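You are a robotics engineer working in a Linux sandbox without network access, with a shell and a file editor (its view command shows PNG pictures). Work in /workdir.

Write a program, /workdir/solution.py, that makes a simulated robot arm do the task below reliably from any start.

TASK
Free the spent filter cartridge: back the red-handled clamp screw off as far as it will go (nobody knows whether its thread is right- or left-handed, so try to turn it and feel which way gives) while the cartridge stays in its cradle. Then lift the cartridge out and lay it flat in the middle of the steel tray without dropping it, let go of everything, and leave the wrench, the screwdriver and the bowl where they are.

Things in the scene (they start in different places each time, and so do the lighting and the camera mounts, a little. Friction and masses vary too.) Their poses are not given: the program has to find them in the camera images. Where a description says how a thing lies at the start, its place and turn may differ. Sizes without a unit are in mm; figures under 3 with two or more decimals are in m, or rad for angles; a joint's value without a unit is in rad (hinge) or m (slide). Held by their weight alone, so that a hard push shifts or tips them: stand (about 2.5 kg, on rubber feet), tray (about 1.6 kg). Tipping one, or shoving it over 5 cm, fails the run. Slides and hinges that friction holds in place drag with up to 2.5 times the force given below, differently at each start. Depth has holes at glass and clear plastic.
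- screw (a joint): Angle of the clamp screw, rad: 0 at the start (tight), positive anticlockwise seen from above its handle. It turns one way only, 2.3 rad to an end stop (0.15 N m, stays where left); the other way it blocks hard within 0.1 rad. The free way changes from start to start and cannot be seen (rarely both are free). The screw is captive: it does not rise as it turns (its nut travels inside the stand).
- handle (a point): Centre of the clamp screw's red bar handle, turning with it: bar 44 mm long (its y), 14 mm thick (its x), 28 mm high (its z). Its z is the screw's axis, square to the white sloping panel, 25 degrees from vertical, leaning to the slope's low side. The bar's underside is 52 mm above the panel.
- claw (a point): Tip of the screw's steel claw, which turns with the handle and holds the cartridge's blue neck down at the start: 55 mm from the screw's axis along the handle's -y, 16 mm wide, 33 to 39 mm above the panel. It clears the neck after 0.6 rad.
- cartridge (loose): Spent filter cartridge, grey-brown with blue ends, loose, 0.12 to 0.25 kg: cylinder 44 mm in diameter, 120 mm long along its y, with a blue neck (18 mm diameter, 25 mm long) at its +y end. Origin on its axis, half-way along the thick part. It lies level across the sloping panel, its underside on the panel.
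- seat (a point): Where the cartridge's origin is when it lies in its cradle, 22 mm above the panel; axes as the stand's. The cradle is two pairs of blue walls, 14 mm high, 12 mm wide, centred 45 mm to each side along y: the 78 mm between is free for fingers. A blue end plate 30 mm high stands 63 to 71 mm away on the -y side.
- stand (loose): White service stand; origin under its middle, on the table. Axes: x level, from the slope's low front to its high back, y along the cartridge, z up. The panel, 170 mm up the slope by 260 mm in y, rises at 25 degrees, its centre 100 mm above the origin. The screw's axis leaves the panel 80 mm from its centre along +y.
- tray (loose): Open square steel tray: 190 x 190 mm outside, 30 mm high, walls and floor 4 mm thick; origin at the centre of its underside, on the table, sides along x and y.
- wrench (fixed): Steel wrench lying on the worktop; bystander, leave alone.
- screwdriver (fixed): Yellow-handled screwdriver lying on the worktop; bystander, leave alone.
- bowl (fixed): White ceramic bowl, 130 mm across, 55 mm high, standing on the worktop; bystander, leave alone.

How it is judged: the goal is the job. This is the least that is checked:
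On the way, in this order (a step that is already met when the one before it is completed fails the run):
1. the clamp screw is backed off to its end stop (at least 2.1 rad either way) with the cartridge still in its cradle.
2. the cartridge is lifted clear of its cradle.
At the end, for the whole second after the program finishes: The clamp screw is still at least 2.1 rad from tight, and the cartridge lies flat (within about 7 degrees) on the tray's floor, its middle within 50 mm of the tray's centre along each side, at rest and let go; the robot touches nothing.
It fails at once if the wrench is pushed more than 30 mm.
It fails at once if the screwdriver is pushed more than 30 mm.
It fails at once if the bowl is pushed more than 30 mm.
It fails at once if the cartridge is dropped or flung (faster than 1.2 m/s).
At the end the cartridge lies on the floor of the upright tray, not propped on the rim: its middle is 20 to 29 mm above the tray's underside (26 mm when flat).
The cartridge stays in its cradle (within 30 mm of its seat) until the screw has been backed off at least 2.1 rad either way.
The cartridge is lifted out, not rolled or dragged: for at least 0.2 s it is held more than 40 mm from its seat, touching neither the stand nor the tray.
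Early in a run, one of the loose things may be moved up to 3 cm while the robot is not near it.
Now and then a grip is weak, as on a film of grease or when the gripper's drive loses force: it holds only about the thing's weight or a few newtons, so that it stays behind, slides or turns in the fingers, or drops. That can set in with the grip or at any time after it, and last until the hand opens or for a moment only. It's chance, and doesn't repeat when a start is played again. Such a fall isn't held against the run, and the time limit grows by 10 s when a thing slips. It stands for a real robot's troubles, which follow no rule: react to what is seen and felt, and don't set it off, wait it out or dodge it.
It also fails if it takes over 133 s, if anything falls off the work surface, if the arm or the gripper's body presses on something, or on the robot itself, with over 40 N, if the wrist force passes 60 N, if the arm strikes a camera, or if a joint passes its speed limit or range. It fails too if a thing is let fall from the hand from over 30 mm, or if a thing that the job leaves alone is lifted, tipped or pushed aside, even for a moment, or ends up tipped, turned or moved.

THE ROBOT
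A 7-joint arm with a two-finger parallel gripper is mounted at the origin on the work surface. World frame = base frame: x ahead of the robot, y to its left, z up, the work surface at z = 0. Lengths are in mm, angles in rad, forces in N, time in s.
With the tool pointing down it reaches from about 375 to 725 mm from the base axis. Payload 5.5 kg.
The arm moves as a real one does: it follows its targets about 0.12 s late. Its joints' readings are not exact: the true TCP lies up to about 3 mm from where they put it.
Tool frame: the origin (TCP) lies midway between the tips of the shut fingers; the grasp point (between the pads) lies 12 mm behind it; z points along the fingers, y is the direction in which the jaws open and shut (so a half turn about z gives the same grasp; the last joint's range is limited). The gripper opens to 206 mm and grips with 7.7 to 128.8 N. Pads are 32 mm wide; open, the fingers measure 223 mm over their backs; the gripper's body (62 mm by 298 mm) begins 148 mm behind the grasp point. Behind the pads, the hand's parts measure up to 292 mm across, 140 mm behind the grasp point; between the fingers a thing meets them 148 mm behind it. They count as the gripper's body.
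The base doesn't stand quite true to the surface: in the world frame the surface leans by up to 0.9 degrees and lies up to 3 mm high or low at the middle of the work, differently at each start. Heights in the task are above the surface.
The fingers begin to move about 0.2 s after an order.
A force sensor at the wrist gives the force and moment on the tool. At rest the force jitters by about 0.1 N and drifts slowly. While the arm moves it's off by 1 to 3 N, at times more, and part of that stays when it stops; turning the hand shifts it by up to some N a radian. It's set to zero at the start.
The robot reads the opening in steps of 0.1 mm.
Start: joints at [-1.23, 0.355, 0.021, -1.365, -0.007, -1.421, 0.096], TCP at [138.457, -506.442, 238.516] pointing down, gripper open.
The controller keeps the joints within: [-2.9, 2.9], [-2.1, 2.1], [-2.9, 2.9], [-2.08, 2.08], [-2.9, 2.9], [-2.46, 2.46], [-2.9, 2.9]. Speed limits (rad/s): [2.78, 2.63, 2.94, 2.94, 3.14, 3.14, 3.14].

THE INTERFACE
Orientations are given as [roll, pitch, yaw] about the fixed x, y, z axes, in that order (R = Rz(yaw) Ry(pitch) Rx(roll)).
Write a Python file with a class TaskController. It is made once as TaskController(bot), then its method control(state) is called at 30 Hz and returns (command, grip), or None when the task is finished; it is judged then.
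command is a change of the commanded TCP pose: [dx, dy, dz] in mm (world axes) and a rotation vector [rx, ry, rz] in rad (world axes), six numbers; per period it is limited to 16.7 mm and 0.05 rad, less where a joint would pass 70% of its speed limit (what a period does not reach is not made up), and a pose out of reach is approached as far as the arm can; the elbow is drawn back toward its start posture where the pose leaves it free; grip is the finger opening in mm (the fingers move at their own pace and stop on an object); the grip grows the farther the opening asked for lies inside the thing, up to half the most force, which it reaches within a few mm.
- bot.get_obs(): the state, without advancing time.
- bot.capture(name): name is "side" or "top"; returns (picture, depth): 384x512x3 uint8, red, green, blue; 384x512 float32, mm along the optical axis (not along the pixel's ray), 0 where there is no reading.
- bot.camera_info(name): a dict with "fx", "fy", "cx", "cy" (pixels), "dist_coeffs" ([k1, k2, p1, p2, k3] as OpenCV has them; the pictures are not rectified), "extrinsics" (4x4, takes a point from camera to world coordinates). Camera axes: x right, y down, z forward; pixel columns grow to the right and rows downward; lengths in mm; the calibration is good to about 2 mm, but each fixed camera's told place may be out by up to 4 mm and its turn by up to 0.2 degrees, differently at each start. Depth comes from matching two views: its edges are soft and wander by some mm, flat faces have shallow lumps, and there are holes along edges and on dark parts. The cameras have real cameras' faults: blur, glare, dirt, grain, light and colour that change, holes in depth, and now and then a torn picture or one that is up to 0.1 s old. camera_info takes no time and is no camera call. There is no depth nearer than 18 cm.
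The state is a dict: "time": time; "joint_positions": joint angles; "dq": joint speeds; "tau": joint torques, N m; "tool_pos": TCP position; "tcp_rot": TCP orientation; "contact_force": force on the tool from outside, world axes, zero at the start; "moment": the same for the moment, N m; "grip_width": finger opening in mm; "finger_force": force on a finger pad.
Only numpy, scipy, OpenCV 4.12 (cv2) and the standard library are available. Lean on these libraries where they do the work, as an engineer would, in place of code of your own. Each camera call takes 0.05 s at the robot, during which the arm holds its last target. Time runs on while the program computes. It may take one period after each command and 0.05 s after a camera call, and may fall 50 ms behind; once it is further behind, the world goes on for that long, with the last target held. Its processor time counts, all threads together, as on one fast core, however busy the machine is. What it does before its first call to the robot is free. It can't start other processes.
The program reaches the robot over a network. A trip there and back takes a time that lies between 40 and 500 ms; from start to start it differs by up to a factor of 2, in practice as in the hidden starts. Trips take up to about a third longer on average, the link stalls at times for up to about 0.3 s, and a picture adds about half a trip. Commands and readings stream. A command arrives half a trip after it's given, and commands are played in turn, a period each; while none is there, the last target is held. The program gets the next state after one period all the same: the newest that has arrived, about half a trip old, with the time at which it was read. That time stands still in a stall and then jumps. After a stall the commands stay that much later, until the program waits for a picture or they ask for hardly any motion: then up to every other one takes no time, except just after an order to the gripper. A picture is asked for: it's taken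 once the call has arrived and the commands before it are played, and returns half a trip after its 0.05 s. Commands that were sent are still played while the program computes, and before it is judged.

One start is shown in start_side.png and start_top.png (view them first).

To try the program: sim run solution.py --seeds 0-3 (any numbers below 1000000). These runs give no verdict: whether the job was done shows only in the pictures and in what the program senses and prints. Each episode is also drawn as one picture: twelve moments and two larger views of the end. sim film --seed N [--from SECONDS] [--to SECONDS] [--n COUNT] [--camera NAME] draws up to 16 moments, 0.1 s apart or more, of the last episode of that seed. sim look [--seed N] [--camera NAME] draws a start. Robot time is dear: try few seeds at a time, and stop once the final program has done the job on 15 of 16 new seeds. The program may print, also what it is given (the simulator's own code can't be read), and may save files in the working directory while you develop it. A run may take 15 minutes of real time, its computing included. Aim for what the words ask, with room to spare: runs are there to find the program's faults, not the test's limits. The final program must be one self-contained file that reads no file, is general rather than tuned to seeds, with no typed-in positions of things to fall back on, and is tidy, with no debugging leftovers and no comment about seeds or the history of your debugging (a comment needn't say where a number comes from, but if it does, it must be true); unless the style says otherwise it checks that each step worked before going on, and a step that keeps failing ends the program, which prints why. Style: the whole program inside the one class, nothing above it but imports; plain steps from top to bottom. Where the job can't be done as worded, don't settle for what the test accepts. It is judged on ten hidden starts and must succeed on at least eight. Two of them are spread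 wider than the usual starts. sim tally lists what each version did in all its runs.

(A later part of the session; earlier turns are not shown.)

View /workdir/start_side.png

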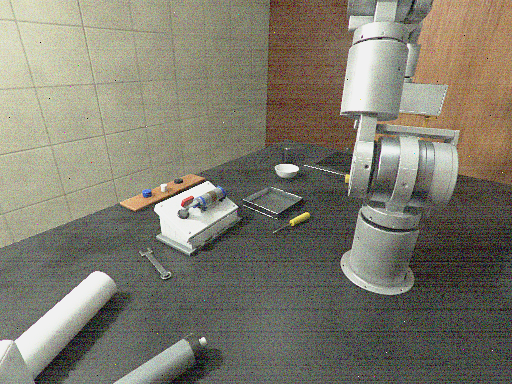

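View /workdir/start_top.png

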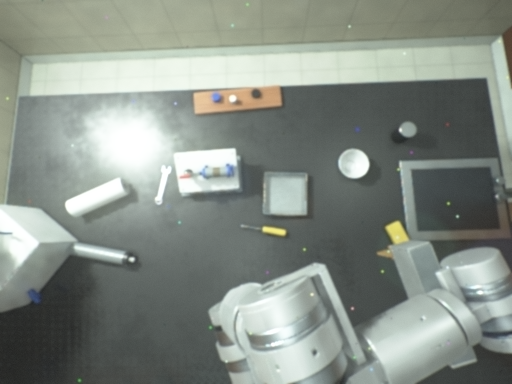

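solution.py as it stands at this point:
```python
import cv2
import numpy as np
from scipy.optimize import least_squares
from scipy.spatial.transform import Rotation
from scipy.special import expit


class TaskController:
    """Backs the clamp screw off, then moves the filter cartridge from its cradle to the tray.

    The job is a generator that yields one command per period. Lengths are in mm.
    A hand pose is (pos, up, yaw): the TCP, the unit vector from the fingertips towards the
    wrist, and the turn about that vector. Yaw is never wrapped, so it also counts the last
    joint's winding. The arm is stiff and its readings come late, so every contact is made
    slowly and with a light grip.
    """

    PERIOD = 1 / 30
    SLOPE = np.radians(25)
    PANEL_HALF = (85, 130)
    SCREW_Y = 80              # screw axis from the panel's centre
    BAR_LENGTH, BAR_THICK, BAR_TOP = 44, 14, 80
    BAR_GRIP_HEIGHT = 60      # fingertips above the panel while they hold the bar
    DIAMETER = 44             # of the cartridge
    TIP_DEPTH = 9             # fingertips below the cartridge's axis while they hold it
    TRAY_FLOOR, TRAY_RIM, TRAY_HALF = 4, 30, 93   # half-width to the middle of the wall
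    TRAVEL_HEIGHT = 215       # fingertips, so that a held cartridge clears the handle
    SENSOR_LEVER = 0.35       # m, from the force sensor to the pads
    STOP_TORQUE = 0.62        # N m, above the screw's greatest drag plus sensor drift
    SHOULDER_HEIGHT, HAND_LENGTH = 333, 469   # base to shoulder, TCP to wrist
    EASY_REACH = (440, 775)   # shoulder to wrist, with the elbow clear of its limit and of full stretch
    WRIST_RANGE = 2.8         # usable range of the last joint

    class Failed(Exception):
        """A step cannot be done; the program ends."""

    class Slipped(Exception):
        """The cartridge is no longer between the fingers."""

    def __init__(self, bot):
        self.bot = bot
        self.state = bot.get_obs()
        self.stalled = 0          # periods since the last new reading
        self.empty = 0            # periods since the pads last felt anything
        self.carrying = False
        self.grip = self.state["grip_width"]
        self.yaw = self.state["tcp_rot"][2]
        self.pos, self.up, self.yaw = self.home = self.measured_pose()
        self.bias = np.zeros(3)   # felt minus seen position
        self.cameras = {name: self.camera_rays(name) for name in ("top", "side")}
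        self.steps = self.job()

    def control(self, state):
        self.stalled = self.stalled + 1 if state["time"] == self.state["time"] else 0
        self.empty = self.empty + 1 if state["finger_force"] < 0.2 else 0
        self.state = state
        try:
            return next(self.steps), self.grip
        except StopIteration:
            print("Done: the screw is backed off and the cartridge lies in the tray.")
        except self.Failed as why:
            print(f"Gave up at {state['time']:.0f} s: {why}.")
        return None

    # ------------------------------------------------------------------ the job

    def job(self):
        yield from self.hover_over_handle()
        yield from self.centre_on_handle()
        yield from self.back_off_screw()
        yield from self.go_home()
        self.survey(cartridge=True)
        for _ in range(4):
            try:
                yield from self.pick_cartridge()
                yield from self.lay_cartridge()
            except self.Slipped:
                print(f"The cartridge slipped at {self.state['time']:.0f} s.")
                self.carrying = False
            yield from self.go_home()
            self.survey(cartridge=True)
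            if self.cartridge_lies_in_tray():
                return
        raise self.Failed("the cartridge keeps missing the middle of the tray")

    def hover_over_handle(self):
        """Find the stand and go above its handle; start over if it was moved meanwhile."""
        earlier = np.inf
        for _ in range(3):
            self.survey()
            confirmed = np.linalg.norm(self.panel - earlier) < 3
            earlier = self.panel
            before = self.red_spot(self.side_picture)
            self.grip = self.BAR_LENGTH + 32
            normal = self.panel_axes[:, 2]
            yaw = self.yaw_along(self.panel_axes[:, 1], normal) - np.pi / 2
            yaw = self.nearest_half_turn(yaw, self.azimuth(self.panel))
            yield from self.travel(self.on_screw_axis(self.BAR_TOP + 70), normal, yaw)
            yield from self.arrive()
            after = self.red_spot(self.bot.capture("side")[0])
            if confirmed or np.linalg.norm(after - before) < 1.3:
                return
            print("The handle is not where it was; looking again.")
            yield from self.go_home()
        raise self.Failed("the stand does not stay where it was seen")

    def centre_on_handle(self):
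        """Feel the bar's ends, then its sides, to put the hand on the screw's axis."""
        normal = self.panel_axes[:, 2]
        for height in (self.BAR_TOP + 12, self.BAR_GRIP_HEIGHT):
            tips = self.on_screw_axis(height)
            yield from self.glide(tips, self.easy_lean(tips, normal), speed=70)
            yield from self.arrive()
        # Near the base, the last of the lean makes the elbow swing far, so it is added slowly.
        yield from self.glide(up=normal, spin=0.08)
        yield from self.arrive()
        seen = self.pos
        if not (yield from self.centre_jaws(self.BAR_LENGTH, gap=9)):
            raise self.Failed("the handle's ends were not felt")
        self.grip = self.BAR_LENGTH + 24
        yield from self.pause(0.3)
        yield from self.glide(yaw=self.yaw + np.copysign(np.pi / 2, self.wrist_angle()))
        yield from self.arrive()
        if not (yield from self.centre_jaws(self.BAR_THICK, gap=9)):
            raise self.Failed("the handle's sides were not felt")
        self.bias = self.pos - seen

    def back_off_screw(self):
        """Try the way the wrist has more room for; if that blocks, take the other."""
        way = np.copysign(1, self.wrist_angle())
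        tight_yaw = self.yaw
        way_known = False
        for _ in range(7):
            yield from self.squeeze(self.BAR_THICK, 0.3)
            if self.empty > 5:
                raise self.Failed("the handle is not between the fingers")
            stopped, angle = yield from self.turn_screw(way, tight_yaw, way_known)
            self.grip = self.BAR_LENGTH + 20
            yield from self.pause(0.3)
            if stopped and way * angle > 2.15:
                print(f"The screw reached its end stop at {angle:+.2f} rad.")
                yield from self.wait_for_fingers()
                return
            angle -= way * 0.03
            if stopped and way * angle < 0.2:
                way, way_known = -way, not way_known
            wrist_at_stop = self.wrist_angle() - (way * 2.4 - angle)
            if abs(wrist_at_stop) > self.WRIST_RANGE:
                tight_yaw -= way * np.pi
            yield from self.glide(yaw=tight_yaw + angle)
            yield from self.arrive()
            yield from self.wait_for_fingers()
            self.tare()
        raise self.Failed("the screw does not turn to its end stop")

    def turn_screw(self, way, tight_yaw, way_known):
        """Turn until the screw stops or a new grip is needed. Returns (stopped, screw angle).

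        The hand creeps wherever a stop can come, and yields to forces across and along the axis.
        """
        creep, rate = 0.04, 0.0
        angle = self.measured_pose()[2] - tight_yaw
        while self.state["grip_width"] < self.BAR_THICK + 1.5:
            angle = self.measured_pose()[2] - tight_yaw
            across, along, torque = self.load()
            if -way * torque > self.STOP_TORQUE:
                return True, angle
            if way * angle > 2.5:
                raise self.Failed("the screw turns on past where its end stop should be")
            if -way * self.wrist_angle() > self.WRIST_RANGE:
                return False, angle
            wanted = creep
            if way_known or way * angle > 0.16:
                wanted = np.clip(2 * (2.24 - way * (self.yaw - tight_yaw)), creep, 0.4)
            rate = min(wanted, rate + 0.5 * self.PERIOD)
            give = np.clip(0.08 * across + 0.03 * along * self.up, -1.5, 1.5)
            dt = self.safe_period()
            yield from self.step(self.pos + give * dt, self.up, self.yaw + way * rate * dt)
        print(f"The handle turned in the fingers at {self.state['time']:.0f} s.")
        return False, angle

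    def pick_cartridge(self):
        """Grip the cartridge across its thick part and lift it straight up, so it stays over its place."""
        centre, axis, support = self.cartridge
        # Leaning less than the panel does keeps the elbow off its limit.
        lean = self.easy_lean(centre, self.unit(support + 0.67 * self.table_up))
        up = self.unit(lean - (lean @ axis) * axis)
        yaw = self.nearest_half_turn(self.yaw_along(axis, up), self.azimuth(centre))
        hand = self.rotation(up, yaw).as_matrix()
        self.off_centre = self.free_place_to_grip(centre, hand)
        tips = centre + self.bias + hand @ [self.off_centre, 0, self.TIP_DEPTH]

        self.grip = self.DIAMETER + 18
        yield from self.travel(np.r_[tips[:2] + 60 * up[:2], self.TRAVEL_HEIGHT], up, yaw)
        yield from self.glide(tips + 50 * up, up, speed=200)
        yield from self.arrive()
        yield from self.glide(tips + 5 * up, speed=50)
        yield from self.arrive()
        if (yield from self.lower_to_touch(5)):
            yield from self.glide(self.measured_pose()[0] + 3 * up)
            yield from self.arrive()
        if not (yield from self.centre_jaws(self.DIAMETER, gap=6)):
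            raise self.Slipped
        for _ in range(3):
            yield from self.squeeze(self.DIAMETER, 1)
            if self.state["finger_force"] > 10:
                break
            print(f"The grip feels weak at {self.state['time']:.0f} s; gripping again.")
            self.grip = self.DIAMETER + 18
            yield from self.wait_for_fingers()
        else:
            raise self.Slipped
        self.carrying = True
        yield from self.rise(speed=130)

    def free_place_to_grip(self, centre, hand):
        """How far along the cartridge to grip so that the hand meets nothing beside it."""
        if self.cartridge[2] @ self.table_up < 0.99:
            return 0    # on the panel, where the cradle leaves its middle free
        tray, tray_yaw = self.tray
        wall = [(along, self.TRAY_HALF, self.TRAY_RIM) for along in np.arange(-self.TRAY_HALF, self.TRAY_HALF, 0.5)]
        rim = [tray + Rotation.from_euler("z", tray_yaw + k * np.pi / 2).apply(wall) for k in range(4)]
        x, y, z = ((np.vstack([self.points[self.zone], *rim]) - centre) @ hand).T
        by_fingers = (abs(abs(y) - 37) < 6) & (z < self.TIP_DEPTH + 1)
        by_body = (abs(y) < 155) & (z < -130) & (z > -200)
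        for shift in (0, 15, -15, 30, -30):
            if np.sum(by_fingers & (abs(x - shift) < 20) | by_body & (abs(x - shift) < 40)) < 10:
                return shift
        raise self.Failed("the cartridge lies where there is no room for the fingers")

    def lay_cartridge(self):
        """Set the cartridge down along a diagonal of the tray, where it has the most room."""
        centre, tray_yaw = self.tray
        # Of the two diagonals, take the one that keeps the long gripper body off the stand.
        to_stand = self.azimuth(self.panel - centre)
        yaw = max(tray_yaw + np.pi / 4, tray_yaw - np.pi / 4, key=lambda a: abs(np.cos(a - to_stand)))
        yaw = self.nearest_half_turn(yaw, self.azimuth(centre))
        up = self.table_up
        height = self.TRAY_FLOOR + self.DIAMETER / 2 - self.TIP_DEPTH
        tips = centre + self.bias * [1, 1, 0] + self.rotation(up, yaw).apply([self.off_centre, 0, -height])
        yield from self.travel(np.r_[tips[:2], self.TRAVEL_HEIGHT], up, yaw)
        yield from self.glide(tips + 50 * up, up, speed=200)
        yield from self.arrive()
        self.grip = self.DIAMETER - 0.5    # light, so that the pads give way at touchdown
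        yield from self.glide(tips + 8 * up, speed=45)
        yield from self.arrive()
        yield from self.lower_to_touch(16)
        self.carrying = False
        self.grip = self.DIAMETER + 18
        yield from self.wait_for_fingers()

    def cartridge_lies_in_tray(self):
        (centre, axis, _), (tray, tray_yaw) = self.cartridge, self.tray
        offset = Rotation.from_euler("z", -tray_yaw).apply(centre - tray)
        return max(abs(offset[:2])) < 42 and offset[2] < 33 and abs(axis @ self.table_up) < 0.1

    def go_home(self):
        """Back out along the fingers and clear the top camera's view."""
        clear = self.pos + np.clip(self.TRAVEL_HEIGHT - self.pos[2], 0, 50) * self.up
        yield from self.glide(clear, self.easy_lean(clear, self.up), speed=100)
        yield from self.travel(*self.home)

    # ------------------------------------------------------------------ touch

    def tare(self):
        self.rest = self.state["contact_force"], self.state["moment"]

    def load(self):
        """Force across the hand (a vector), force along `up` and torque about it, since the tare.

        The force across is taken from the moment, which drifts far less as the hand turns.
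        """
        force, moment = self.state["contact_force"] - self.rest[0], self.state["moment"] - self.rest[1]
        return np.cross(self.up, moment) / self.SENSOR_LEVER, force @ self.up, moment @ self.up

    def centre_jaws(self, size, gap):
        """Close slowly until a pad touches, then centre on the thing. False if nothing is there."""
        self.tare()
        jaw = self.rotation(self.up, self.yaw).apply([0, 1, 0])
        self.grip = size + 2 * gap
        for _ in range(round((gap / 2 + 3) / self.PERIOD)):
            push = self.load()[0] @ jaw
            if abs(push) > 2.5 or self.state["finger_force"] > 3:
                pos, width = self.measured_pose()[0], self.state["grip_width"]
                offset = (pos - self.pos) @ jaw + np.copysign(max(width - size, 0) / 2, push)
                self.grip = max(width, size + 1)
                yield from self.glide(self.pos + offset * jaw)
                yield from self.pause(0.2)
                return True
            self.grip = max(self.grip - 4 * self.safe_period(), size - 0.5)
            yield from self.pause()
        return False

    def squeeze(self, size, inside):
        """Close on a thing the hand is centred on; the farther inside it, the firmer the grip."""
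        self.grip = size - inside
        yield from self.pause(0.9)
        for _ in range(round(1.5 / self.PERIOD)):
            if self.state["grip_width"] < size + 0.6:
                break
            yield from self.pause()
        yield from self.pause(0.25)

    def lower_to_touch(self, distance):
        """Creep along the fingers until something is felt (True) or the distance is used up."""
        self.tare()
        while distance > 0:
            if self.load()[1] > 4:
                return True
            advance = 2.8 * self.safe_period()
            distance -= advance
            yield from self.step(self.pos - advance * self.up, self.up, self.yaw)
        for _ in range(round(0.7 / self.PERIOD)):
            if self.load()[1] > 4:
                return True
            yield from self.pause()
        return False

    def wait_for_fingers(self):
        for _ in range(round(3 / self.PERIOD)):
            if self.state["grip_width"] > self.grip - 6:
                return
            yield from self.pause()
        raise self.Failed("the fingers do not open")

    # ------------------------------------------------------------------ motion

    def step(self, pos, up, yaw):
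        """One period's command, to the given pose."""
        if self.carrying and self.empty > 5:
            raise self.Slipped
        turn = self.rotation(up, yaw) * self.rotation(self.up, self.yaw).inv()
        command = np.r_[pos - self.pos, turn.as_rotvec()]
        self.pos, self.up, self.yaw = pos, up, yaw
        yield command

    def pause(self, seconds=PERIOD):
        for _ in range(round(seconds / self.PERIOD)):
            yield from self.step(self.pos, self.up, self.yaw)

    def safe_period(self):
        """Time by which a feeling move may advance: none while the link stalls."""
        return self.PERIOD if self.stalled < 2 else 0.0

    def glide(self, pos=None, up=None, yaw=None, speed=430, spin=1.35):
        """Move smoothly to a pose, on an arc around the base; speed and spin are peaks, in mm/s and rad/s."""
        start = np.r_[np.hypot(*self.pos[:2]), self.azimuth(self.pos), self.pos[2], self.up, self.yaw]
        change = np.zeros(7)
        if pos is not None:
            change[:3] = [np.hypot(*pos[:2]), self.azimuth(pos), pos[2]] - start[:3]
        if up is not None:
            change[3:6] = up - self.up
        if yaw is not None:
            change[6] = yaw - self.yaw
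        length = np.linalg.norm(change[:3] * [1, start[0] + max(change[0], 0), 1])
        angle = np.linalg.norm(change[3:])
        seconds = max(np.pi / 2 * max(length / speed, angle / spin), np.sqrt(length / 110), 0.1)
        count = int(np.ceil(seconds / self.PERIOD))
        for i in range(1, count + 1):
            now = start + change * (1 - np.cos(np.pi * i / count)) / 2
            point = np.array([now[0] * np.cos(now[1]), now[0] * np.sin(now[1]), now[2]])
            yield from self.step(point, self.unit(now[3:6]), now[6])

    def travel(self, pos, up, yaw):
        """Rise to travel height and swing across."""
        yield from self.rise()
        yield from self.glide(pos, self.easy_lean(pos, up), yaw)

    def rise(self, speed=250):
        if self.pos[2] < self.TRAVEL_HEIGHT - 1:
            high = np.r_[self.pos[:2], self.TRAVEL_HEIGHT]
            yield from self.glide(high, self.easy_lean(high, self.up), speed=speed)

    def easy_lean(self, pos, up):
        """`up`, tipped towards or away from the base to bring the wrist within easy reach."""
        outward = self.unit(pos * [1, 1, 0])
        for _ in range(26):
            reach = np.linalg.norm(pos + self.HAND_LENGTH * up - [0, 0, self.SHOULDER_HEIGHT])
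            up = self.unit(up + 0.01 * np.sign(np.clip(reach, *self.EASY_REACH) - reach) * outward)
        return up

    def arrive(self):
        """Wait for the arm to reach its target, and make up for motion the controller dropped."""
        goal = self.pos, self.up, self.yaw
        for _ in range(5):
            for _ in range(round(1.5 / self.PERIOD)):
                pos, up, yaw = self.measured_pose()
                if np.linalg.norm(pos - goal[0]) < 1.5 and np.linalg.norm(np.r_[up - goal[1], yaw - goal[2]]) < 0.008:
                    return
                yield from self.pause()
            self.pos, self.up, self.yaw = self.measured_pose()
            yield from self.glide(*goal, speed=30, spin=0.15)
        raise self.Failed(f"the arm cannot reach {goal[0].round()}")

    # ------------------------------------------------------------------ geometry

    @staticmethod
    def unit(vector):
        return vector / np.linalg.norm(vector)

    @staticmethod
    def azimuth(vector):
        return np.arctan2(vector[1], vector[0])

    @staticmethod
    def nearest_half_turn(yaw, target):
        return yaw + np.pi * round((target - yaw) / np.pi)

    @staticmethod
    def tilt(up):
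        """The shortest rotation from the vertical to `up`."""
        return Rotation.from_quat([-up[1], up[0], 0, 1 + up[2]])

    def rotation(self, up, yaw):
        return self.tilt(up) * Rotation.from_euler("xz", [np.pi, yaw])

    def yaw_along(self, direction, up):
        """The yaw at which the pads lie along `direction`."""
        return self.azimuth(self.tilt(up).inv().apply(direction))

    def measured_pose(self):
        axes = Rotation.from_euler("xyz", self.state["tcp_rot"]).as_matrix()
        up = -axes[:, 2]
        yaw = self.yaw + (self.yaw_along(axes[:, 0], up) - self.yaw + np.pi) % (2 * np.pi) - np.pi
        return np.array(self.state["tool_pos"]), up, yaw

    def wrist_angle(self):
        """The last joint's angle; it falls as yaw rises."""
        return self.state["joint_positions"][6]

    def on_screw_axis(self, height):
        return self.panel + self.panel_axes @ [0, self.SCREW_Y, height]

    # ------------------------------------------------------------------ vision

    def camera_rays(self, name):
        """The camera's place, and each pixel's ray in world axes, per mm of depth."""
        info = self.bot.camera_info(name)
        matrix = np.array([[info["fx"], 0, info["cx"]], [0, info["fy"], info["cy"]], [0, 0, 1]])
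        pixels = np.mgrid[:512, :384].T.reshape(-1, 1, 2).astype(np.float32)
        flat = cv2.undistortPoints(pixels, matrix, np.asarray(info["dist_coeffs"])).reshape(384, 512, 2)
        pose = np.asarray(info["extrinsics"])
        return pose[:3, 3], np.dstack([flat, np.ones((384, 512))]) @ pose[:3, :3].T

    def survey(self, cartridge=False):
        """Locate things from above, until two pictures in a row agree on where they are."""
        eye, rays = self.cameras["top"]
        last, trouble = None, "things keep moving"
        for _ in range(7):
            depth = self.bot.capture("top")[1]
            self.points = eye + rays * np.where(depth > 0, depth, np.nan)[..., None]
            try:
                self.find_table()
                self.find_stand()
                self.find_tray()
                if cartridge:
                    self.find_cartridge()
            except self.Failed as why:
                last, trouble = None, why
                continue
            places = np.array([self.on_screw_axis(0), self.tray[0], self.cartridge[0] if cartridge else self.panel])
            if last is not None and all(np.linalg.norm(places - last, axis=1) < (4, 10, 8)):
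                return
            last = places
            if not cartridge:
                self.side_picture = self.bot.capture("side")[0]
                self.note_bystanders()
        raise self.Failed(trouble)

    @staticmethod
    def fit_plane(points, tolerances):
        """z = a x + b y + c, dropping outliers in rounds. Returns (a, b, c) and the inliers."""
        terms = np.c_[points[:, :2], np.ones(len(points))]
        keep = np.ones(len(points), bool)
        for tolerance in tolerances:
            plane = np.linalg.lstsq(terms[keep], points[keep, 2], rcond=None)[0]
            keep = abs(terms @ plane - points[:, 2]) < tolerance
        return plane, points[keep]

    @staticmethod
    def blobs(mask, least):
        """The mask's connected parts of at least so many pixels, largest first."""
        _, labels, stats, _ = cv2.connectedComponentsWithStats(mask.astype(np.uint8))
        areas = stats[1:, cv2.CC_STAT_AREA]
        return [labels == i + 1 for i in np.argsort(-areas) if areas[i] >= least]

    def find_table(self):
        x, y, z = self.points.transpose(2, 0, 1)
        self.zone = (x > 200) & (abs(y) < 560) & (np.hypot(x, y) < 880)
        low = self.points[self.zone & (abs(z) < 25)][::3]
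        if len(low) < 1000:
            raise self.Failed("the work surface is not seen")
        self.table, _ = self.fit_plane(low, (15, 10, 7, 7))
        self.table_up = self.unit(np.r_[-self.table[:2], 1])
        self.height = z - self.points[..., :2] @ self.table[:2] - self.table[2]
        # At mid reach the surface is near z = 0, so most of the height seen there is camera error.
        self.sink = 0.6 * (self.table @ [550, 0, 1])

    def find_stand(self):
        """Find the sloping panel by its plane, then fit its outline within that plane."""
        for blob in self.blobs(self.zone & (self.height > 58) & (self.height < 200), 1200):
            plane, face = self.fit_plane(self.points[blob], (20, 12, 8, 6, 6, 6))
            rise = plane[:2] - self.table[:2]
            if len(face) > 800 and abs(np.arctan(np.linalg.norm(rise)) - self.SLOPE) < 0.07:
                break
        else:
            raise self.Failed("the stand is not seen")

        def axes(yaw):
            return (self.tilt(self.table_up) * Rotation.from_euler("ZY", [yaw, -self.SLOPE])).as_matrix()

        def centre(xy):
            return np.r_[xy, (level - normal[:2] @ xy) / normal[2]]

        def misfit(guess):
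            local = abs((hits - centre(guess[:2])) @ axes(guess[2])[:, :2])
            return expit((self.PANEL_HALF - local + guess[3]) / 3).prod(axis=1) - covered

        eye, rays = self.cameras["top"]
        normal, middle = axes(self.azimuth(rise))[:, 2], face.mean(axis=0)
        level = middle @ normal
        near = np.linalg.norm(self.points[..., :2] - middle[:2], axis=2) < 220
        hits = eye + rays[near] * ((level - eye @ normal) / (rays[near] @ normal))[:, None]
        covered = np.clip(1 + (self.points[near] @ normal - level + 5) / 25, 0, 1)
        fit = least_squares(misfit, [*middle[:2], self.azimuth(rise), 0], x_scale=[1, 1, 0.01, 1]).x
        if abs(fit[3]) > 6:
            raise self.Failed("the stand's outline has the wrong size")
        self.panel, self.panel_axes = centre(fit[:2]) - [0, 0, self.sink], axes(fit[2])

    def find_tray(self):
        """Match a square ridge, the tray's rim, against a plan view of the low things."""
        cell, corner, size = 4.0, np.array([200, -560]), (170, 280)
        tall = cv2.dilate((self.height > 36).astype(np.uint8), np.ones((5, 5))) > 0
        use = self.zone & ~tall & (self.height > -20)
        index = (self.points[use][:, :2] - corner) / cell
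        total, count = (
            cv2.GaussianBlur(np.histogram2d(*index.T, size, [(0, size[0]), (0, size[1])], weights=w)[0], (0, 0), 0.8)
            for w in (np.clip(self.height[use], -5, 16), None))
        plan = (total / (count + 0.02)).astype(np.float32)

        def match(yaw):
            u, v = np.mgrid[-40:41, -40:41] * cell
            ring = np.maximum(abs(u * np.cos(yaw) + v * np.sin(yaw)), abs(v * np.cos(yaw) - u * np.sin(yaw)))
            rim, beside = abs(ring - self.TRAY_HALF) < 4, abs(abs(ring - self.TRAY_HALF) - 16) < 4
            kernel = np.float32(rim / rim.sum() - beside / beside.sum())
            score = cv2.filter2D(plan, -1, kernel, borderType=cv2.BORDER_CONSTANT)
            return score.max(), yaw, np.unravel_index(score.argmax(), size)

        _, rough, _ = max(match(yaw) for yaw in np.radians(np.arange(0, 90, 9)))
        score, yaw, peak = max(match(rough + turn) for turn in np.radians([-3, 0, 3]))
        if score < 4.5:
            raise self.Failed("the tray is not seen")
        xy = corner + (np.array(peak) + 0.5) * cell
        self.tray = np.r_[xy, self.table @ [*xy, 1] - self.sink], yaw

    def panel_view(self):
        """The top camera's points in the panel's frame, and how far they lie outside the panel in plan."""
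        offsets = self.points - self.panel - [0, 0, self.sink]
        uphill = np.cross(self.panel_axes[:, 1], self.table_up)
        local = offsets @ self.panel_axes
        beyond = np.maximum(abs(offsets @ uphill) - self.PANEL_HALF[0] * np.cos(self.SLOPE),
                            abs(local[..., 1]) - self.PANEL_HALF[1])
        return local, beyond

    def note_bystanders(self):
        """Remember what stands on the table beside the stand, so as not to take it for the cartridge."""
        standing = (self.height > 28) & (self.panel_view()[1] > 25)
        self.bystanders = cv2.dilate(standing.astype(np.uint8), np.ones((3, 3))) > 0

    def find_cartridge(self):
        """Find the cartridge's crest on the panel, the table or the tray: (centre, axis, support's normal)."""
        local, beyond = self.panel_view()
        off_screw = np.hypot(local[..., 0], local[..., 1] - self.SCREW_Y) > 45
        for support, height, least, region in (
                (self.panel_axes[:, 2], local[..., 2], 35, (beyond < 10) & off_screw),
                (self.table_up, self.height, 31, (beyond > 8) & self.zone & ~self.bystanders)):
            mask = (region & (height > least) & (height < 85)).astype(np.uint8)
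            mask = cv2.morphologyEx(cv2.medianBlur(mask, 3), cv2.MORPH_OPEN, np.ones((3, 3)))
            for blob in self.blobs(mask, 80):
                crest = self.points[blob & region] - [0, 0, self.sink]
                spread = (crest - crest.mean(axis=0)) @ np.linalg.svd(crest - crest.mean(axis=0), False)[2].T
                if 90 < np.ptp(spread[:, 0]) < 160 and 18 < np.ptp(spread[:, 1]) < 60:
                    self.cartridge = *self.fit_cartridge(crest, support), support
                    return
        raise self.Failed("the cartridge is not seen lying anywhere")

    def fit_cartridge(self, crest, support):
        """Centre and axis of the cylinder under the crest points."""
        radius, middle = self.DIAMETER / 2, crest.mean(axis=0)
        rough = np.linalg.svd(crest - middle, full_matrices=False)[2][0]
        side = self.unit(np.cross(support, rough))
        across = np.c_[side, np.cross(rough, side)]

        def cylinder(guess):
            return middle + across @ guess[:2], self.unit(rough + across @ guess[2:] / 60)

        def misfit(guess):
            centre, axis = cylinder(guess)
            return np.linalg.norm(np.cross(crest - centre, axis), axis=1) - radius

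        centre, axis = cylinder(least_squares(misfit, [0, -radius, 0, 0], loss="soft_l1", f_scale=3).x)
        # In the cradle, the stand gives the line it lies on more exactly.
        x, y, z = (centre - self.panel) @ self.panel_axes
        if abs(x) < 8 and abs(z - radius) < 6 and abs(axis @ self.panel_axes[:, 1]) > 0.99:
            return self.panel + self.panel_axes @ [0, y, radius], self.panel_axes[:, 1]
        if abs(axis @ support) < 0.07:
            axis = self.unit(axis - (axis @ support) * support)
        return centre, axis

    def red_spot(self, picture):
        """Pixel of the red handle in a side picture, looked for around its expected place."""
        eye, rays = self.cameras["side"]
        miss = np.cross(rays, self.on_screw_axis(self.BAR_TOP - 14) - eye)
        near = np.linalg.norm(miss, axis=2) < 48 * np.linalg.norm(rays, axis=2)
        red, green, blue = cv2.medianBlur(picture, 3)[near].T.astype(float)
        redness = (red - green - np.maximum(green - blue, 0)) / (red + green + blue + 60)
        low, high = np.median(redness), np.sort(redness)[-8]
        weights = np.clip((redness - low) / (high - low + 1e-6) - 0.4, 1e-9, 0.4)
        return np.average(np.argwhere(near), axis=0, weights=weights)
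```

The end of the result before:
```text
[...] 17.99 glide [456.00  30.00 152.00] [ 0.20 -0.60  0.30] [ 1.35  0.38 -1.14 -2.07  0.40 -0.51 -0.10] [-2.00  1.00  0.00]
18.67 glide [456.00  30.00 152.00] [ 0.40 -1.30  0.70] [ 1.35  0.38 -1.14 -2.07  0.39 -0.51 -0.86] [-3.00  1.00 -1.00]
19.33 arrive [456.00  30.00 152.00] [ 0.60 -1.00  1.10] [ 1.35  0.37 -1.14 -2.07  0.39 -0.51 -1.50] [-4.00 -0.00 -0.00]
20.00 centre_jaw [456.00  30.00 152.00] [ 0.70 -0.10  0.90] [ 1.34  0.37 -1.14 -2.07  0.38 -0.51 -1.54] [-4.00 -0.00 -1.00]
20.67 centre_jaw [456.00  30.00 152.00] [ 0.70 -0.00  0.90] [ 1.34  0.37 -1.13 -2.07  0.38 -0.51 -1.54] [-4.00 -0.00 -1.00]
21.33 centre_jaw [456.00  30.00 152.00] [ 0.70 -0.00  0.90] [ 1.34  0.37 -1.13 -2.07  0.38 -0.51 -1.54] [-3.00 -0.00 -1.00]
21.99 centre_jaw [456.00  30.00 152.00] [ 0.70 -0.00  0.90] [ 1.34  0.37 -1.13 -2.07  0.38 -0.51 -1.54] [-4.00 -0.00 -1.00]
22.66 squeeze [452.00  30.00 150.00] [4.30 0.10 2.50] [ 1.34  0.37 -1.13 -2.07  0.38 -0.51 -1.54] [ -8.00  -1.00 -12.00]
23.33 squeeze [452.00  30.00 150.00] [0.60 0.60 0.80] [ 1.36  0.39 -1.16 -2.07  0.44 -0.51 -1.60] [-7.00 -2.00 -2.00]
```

```bash
cd /workdir; cat > scr.py <<'E'

_B=TaskController
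class TaskController(_B):
    def job(s):
        s.rec=[]
        yield from s.hover_over_handle()
        yield from s.centre_on_handle()
        yield from s.back_off_screw()
        r=np.array(s.rec);print('max across %.0f along %.0f total %.0f | mean across %.1f along %.1f'%(*r.max(0),*r.mean(0)[:2]))
    def control(s,st):
        r=super().control(st)
        if hasattr(s,'rest') and st['grip_width']<15:
            a,b,t=s.load();a=np.linalg.norm(a);s.rec.append((a,abs(b),np.hypot(a,b)))
        return r
E
i=0; for g in "0 * across" "np.clip(0.06 * (across @ (jaw := self.rotation(self.up, self.yaw).apply([0, 1, 0]))), -0.6, 0.6) * jaw"; do i=$((i+1)); python3 - "$g" $i <<'E'
import sys,re
s=open('solution.py').read()
s=re.sub(r"give = np.clip\(.*",lambda m:"give = "+sys.argv[1],s)
open('v%s.py'%sys.argv[2],'w').write(s+open('scr.py').read())
E
echo "== $g"; sim run v$i.py --seeds 174,2,0,168 | grep -E "peaks|max|Gave|fing" | sed 's/.*limit)//' | paste - -; done
```

```text
== 0 * across
: {'wrist_N': 15.72, 'joint_speed': 0.48}	    max across 7 along 15 total 16 | mean across 4.3 along 4.7
: {'wrist_N': 24.99, 'joint_speed': 0.71}	    max across 10 along 25 total 25 | mean across 5.7 along 11.3
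: {'wrist_N': 32.74, 'joint_speed': 0.39}	    max across 11 along 29 total 32 | mean across 7.0 along 10.4
: {'wrist_N': 24.69, 'joint_speed': 0.38}	    max across 5 along 25 total 25 | mean across 2.8 along 10.5
== np.clip(0.06 * (across @ (jaw := self.rotation(self.up, self.yaw).apply([0, 1, 0]))), -0.6, 0.6) * jaw
: {'wrist_N': 14.6, 'joint_speed': 0.48}	    max across 7 along 15 total 16 | mean across 3.2 along 4.3
: {'wrist_N': 23.44, 'joint_speed': 0.7}	    max across 10 along 24 total 24 | mean across 5.5 along 6.2
: {'wrist_N': 32.47, 'joint_speed': 0.39}	    max across 14 along 29 total 32 | mean across 4.6 along 6.5
: {'wrist_N': 24.77, 'joint_speed': 0.37}	    max across 7 along 25 total 25 | mean across 4.1 along 11.5
```

```bash
cd /workdir; python3 - <<'E'
s=open('solution.py').read()
def rep(a,b):
    global s
    assert s.count(a)==1,a
    s=s.replace(a,b)
def body(start,end,new):
    global s
    a=s.index(start);b=s.index(end,a);s=s[:a]+new+s[b:]
body("    def back_off_screw(","    def pick_cartridge(",'''    def back_off_screw(self):
        """Try the way the wrist has more room for; if that blocks, take the other."""
        way = np.copysign(1, self.wrist_angle())
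        tight_yaw = self.yaw
        way_known = False
        for _ in range(7):
            yield from self.squeeze(self.BAR_THICK, inside=0.2)
            stopped, angle = yield from self.turn_screw(way, tight_yaw, way_known)
            self.grip = self.BAR_LENGTH + 20
            yield from self.pause(0.3)
            if stopped and way * angle > 2.2:
                print(f"The screw reached its end stop at {angle:+.2f} rad.")
                yield from self.wait_for_opening()
                return
            angle -= way * 0.03
            if stopped and way * angle < 0.2:
                way, way_known = -way, not way_known
            # Grip again, half a turn back if the wrist would run out of range before the stop.
            if abs(self.wrist_angle() - (way * 2.4 - angle)) > self.WRIST_RANGE and way * self.wrist_angle() < -0.3:
                tight_yaw -= way * np.pi
            yield from self.glide(yaw=tight_yaw + angle)
            yield from self.arrive()
            yield from self.wait_for_opening()
            self.tare()
        raise self.Failed("the screw does not turn to its end stop")

    def turn_screw(self, way, tight_yaw, way_known):
        """Turn, creeping wherever a stop can come, until the screw stops or a new grip is needed.

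        Returns whether it stopped, and its angle.
        """
        creep, rate = 0.04, 0.0
        while True:
            angle = self.measured_pose()[2] - tight_yaw
            across, _, torque = self.load()
            if self.state["grip_width"] > self.BAR_THICK + 1.5:
                print(f"The handle turned in the fingers at {self.state['time']:.0f} s; gripping again.")
                return False, angle
            if -way * torque > self.STOP_TORQUE:
                return True, angle
            if np.linalg.norm(across) > 22:
                print(f"The hand binds on the handle at {self.state['time']:.0f} s; gripping again.")
                self.grip = self.BAR_LENGTH + 20
                yield from self.glide(self.pos + self.unit(across))
                return False, angle
            if -way * self.wrist_angle() > self.WRIST_RANGE:
                return False, angle
            if way * angle > 2.5:
                raise self.Failed("no end stop is felt where the screw should have one")
            wanted = creep
            if way_known or way * angle > 0.16:
                wanted = np.clip(2 * (2.24 - way * (self.yaw - tight_yaw)), creep, 0.4)
            rate = min(wanted, rate + 0.5 * self.PERIOD)
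            yield from self.step(self.pos, self.up, self.yaw + way * rate * self.safe_period())

''')
s=s.replace("wait_for_fingers","wait_for_opening").replace("self.squeeze(self.DIAMETER, 1)","self.squeeze(self.DIAMETER, inside=1)")
open('solution.py','w').write(s)
E
sed -n 1,420p solution.py
```

```text
import cv2
import numpy as np
from scipy.optimize import least_squares
from scipy.spatial.transform import Rotation
from scipy.special import expit


class TaskController:
    """Backs the clamp screw off, then moves the filter cartridge from its cradle to the tray.

    The job is a generator that yields one command per period. Lengths are in mm.
    A hand pose is (pos, up, yaw): the TCP, the unit vector from the fingertips towards the
    wrist, and the turn about that vector. Yaw is never wrapped, so it also counts the last
    joint's winding. The arm is stiff and its readings come late, so every contact is made
    slowly and with a light grip.
    """

    PERIOD = 1 / 30
    SLOPE = np.radians(25)
    PANEL_HALF = (85, 130)
    SCREW_Y = 80              # screw axis from the panel's centre
    BAR_LENGTH, BAR_THICK, BAR_TOP = 44, 14, 80
    BAR_GRIP_HEIGHT = 60      # fingertips above the panel while they hold the bar
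    DIAMETER = 44             # of the cartridge
    TIP_DEPTH = 9             # fingertips below the cartridge's axis while they hold it
    TRAY_FLOOR, TRAY_RIM, TRAY_HALF = 4, 30, 93   # half-width to the middle of the wall
    TRAVEL_HEIGHT = 215       # fingertips, so that a held cartridge clears the handle
    SENSOR_LEVER = 0.35       # m, from the force sensor to the pads
    STOP_TORQUE = 0.62        # N m, above the screw's greatest drag plus sensor drift
    SHOULDER_HEIGHT, HAND_LENGTH = 333, 469   # base to shoulder, TCP to wrist
    EASY_REACH = (440, 775)   # shoulder to wrist, with the elbow clear of its limit and of full stretch
    WRIST_RANGE = 2.8         # usable range of the last joint

    class Failed(Exception):
        """A step cannot be done; the program ends."""

    class Slipped(Exception):
        """The cartridge is no longer between the fingers."""

    def __init__(self, bot):
        self.bot = bot
        self.state = bot.get_obs()
        self.stalled = 0          # periods since the last new reading
        self.empty = 0            # periods since the pads last felt anything
        self.carrying = False
        self.grip = self.state["grip_width"]
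        self.yaw = self.state["tcp_rot"][2]
        self.pos, self.up, self.yaw = self.home = self.measured_pose()
        self.bias = np.zeros(3)   # felt minus seen position
        self.cameras = {name: self.camera_rays(name) for name in ("top", "side")}
        self.steps = self.job()

    def control(self, state):
        self.stalled = self.stalled + 1 if state["time"] == self.state["time"] else 0
        self.empty = self.empty + 1 if state["finger_force"] < 0.2 else 0
        self.state = state
        try:
            return next(self.steps), self.grip
        except StopIteration:
            print("Done: the screw is backed off and the cartridge lies in the tray.")
        except self.Failed as why:
            print(f"Gave up at {state['time']:.0f} s: {why}.")
        return None

    # ------------------------------------------------------------------ the job

    def job(self):
        yield from self.hover_over_handle()
        yield from self.centre_on_handle()
        yield from self.back_off_screw()
        yield from self.go_home()
        self.survey(cartridge=True)
        for _ in range(4):
            try:
                yield from self.pick_cartridge()
                yield from self.lay_cartridge()
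            except self.Slipped:
                print(f"The cartridge slipped at {self.state['time']:.0f} s.")
                self.carrying = False
            yield from self.go_home()
            self.survey(cartridge=True)
            if self.cartridge_lies_in_tray():
                return
        raise self.Failed("the cartridge keeps missing the middle of the tray")

    def hover_over_handle(self):
        """Find the stand and go above its handle; start over if it was moved meanwhile."""
        earlier = np.inf
        for _ in range(3):
            self.survey()
            confirmed = np.linalg.norm(self.panel - earlier) < 3
            earlier = self.panel
            before = self.red_spot(self.side_picture)
            self.grip = self.BAR_LENGTH + 32
            normal = self.panel_axes[:, 2]
            yaw = self.yaw_along(self.panel_axes[:, 1], normal) - np.pi / 2
            yaw = self.nearest_half_turn(yaw, self.azimuth(self.panel))
            yield from self.travel(self.on_screw_axis(self.BAR_TOP + 70), normal, yaw)
            yield from self.arrive()
            after = self.red_spot(self.bot.capture("side")[0])
            if confirmed or np.linalg.norm(after - before) < 1.3:
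                return
            print("The handle is not where it was; looking again.")
            yield from self.go_home()
        raise self.Failed("the stand does not stay where it was seen")

    def centre_on_handle(self):
        """Feel the bar's ends, then its sides, to put the hand on the screw's axis."""
        normal = self.panel_axes[:, 2]
        for height in (self.BAR_TOP + 12, self.BAR_GRIP_HEIGHT):
            tips = self.on_screw_axis(height)
            yield from self.glide(tips, self.easy_lean(tips, normal), speed=70)
            yield from self.arrive()
        # Near the base, the last of the lean makes the elbow swing far, so it is added slowly.
        yield from self.glide(up=normal, spin=0.08)
        yield from self.arrive()
        seen = self.pos
        if not (yield from self.centre_jaws(self.BAR_LENGTH, gap=9)):
            raise self.Failed("the handle's ends were not felt")
        self.grip = self.BAR_LENGTH + 24
        yield from self.pause(0.3)
        yield from self.glide(yaw=self.yaw + np.copysign(np.pi / 2, self.wrist_angle()))
        yield from self.arrive()
        if not (yield from self.centre_jaws(self.BAR_THICK, gap=9)):
            raise self.Failed("the handle's sides were not felt")
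        self.bias = self.pos - seen

    def back_off_screw(self):
        """Try the way the wrist has more room for; if that blocks, take the other."""
        way = np.copysign(1, self.wrist_angle())
        tight_yaw = self.yaw
        way_known = False
        for _ in range(7):
            yield from self.squeeze(self.BAR_THICK, inside=0.2)
            stopped, angle = yield from self.turn_screw(way, tight_yaw, way_known)
            self.grip = self.BAR_LENGTH + 20
            yield from self.pause(0.3)
            if stopped and way * angle > 2.2:
                print(f"The screw reached its end stop at {angle:+.2f} rad.")
                yield from self.wait_for_opening()
                return
            angle -= way * 0.03
            if stopped and way * angle < 0.2:
                way, way_known = -way, not way_known
            # Grip again, half a turn back if the wrist would run out of range before the stop.
            if abs(self.wrist_angle() - (way * 2.4 - angle)) > self.WRIST_RANGE and way * self.wrist_angle() < -0.3:
                tight_yaw -= way * np.pi
            yield from self.glide(yaw=tight_yaw + angle)
            yield from self.arrive()
            yield from self.wait_for_opening()
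            self.tare()
        raise self.Failed("the screw does not turn to its end stop")

    def turn_screw(self, way, tight_yaw, way_known):
        """Turn, creeping wherever a stop can come, until the screw stops or a new grip is needed.

        Returns whether it stopped, and its angle.
        """
        creep, rate = 0.04, 0.0
        while True:
            angle = self.measured_pose()[2] - tight_yaw
            across, _, torque = self.load()
            if self.state["grip_width"] > self.BAR_THICK + 1.5:
                print(f"The handle turned in the fingers at {self.state['time']:.0f} s; gripping again.")
                return False, angle
            if -way * torque > self.STOP_TORQUE:
                return True, angle
            if np.linalg.norm(across) > 22:
                print(f"The hand binds on the handle at {self.state['time']:.0f} s; gripping again.")
                self.grip = self.BAR_LENGTH + 20
                yield from self.glide(self.pos + self.unit(across))
                return False, angle
            if -way * self.wrist_angle() > self.WRIST_RANGE:
                return False, angle
            if way * angle > 2.5:
                raise self.Failed("no end stop is felt where the screw should have one")
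            wanted = creep
            if way_known or way * angle > 0.16:
                wanted = np.clip(2 * (2.24 - way * (self.yaw - tight_yaw)), creep, 0.4)
            rate = min(wanted, rate + 0.5 * self.PERIOD)
            yield from self.step(self.pos, self.up, self.yaw + way * rate * self.safe_period())

    def pick_cartridge(self):
        """Grip the cartridge across its thick part and lift it straight up, so it stays over its place."""
        centre, axis, support = self.cartridge
        # Leaning less than the panel does keeps the elbow off its limit.
        lean = self.easy_lean(centre, self.unit(support + 0.67 * self.table_up))
        up = self.unit(lean - (lean @ axis) * axis)
        yaw = self.nearest_half_turn(self.yaw_along(axis, up), self.azimuth(centre))
        hand = self.rotation(up, yaw).as_matrix()
        self.off_centre = self.free_place_to_grip(centre, hand)
        tips = centre + self.bias + hand @ [self.off_centre, 0, self.TIP_DEPTH]

        self.grip = self.DIAMETER + 18
        yield from self.travel(np.r_[tips[:2] + 60 * up[:2], self.TRAVEL_HEIGHT], up, yaw)
        yield from self.glide(tips + 50 * up, up, speed=200)
        yield from self.arrive()
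        yield from self.glide(tips + 5 * up, speed=50)
        yield from self.arrive()
        if (yield from self.lower_to_touch(5)):
            yield from self.glide(self.measured_pose()[0] + 3 * up)
            yield from self.arrive()
        if not (yield from self.centre_jaws(self.DIAMETER, gap=6)):
            raise self.Slipped
        for _ in range(3):
            yield from self.squeeze(self.DIAMETER, inside=1)
            if self.state["finger_force"] > 10:
                break
            print(f"The grip feels weak at {self.state['time']:.0f} s; gripping again.")
            self.grip = self.DIAMETER + 18
            yield from self.wait_for_opening()
        else:
            raise self.Slipped
        self.carrying = True
        yield from self.rise(speed=130)

    def free_place_to_grip(self, centre, hand):
        """How far along the cartridge to grip so that the hand meets nothing beside it."""
        if self.cartridge[2] @ self.table_up < 0.99:
            return 0    # on the panel, where the cradle leaves its middle free
        tray, tray_yaw = self.tray
        wall = [(along, self.TRAY_HALF, self.TRAY_RIM) for along in np.arange(-self.TRAY_HALF, self.TRAY_HALF, 0.5)]
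        rim = [tray + Rotation.from_euler("z", tray_yaw + k * np.pi / 2).apply(wall) for k in range(4)]
        x, y, z = ((np.vstack([self.points[self.zone], *rim]) - centre) @ hand).T
        by_fingers = (abs(abs(y) - 37) < 6) & (z < self.TIP_DEPTH + 1)
        by_body = (abs(y) < 155) & (z < -130) & (z > -200)
        for shift in (0, 15, -15, 30, -30):
            if np.sum(by_fingers & (abs(x - shift) < 20) | by_body & (abs(x - shift) < 40)) < 10:
                return shift
        raise self.Failed("the cartridge lies where there is no room for the fingers")

    def lay_cartridge(self):
        """Set the cartridge down along a diagonal of the tray, where it has the most room."""
        centre, tray_yaw = self.tray
        # Of the two diagonals, take the one that keeps the long gripper body off the stand.
        to_stand = self.azimuth(self.panel - centre)
        yaw = max(tray_yaw + np.pi / 4, tray_yaw - np.pi / 4, key=lambda a: abs(np.cos(a - to_stand)))
        yaw = self.nearest_half_turn(yaw, self.azimuth(centre))
        up = self.table_up
        height = self.TRAY_FLOOR + self.DIAMETER / 2 - self.TIP_DEPTH
        tips = centre + self.bias * [1, 1, 0] + self.rotation(up, yaw).apply([self.off_centre, 0, -height])
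        yield from self.travel(np.r_[tips[:2], self.TRAVEL_HEIGHT], up, yaw)
        yield from self.glide(tips + 50 * up, up, speed=200)
        yield from self.arrive()
        self.grip = self.DIAMETER - 0.5    # light, so that the pads give way at touchdown
        yield from self.glide(tips + 8 * up, speed=45)
        yield from self.arrive()
        yield from self.lower_to_touch(16)
        self.carrying = False
        self.grip = self.DIAMETER + 18
        yield from self.wait_for_opening()

    def cartridge_lies_in_tray(self):
        (centre, axis, _), (tray, tray_yaw) = self.cartridge, self.tray
        offset = Rotation.from_euler("z", -tray_yaw).apply(centre - tray)
        return max(abs(offset[:2])) < 42 and offset[2] < 33 and abs(axis @ self.table_up) < 0.1

    def go_home(self):
        """Back out along the fingers and clear the top camera's view."""
        clear = self.pos + np.clip(self.TRAVEL_HEIGHT - self.pos[2], 0, 50) * self.up
        yield from self.glide(clear, self.easy_lean(clear, self.up), speed=100)
        yield from self.travel(*self.home)

    # ------------------------------------------------------------------ touch

    def tare(self):
        self.rest = self.state["contact_force"], self.state["moment"]

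    def load(self):
        """Force across the hand (a vector), force along `up` and torque about it, since the tare.

        The force across is taken from the moment, which drifts far less as the hand turns.
        """
        force, moment = self.state["contact_force"] - self.rest[0], self.state["moment"] - self.rest[1]
        return np.cross(self.up, moment) / self.SENSOR_LEVER, force @ self.up, moment @ self.up

    def centre_jaws(self, size, gap):
        """Close slowly until a pad touches, then centre on the thing. False if nothing is there."""
        self.tare()
        jaw = self.rotation(self.up, self.yaw).apply([0, 1, 0])
        self.grip = size + 2 * gap
        for _ in range(round((gap / 2 + 3) / self.PERIOD)):
            push = self.load()[0] @ jaw
            if abs(push) > 2.5 or self.state["finger_force"] > 3:
                pos, width = self.measured_pose()[0], self.state["grip_width"]
                offset = (pos - self.pos) @ jaw + np.copysign(max(width - size, 0) / 2, push)
                self.grip = max(width, size + 1)
                yield from self.glide(self.pos + offset * jaw)
                yield from self.pause(0.2)
                return True
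            self.grip = max(self.grip - 4 * self.safe_period(), size - 0.5)
            yield from self.pause()
        return False

    def squeeze(self, size, inside):
        """Close on a thing the hand is centred on; the farther inside it, the firmer the grip."""
        self.grip = size - inside
        yield from self.pause(0.9)
        for _ in range(round(1.5 / self.PERIOD)):
            if self.state["grip_width"] < size + 0.6:
                break
            yield from self.pause()
        yield from self.pause(0.25)

    def lower_to_touch(self, distance):
        """Creep along the fingers until something is felt (True) or the distance is used up."""
        self.tare()
        while distance > 0:
            if self.load()[1] > 4:
                return True
            advance = 2.8 * self.safe_period()
            distance -= advance
            yield from self.step(self.pos - advance * self.up, self.up, self.yaw)
        for _ in range(round(0.7 / self.PERIOD)):
            if self.load()[1] > 4:
                return True
            yield from self.pause()
        return False

    def wait_for_opening(self):
        for _ in range(round(3 / self.PERIOD)):
            if self.state["grip_width"] > self.grip - 6:
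                return
            yield from self.pause()
        raise self.Failed("the fingers do not open")

    # ------------------------------------------------------------------ motion

    def step(self, pos, up, yaw):
        """One period's command, to the given pose."""
        if self.carrying and self.empty > 5:
            raise self.Slipped
        turn = self.rotation(up, yaw) * self.rotation(self.up, self.yaw).inv()
        command = np.r_[pos - self.pos, turn.as_rotvec()]
        self.pos, self.up, self.yaw = pos, up, yaw
        yield command

    def pause(self, seconds=PERIOD):
        for _ in range(round(seconds / self.PERIOD)):
            yield from self.step(self.pos, self.up, self.yaw)

    def safe_period(self):
        """Time by which a feeling move may advance: none while the link stalls."""
        return self.PERIOD if self.stalled < 2 else 0.0

    def glide(self, pos=None, up=None, yaw=None, speed=430, spin=1.35):
        """Move smoothly to a pose, on an arc around the base; speed and spin are peaks, in mm/s and rad/s."""
        start = np.r_[np.hypot(*self.pos[:2]), self.azimuth(self.pos), self.pos[2], self.up, self.yaw]
        change = np.zeros(7)
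        if pos is not None:
            change[:3] = [np.hypot(*pos[:2]), self.azimuth(pos), pos[2]] - start[:3]
        if up is not None:
            change[3:6] = up - self.up
        if yaw is not None:
            change[6] = yaw - self.yaw
        length = np.linalg.norm(change[:3] * [1, start[0] + max(change[0], 0), 1])
        angle = np.linalg.norm(change[3:])
        seconds = max(np.pi / 2 * max(length / speed, angle / spin), np.sqrt(length / 110), 0.1)
        count = int(np.ceil(seconds / self.PERIOD))
        for i in range(1, count + 1):
            now = start + change * (1 - np.cos(np.pi * i / count)) / 2
            point = np.array([now[0] * np.cos(now[1]), now[0] * np.sin(now[1]), now[2]])
            yield from self.step(point, self.unit(now[3:6]), now[6])

    def travel(self, pos, up, yaw):
        """Rise to travel height and swing across."""
        yield from self.rise()
        yield from self.glide(pos, self.easy_lean(pos, up), yaw)

    def rise(self, speed=250):
        if self.pos[2] < self.TRAVEL_HEIGHT - 1:
            high = np.r_[self.pos[:2], self.TRAVEL_HEIGHT]
            yield from self.glide(high, self.easy_lean(high, self.up), speed=speed)

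    def easy_lean(self, pos, up):
        """`up`, tipped towards or away from the base to bring the wrist within easy reach."""
        outward = self.unit(pos * [1, 1, 0])
        for _ in range(26):
            reach = np.linalg.norm(pos + self.HAND_LENGTH * up - [0, 0, self.SHOULDER_HEIGHT])
            up = self.unit(up + 0.01 * np.sign(np.clip(reach, *self.EASY_REACH) - reach) * outward)
        return up

    def arrive(self):
        """Wait for the arm to reach its target, and make up for motion the controller dropped."""
        goal = self.pos, self.up, self.yaw
        for _ in range(5):
            for _ in range(round(1.5 / self.PERIOD)):
                pos, up, yaw = self.measured_pose()
                if np.linalg.norm(pos - goal[0]) < 1.5 and np.linalg.norm(np.r_[up - goal[1], yaw - goal[2]]) < 0.008:
                    return
                yield from self.pause()
            self.pos, self.up, self.yaw = self.measured_pose()
            yield from self.glide(*goal, speed=30, spin=0.15)
        raise self.Failed(f"the arm cannot reach {goal[0].round()}")

    # ------------------------------------------------------------------ geometry

    @staticmethod
    def unit(vector):
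        return vector / np.linalg.norm(vector)

    @staticmethod
    def azimuth(vector):
        return np.arctan2(vector[1], vector[0])

    @staticmethod
    def nearest_half_turn(yaw, target):
        return yaw + np.pi * round((target - yaw) / np.pi)

    @staticmethod
    def tilt(up):
        """The shortest rotation from the vertical to `up`."""
        return Rotation.from_quat([-up[1], up[0], 0, 1 + up[2]])

    def rotation(self, up, yaw):
        return self.tilt(up) * Rotation.from_euler("xz", [np.pi, yaw])

    def yaw_along(self, direction, up):
        """The yaw at which the pads lie along `direction`."""
        return self.azimuth(self.tilt(up).inv().apply(direction))
```

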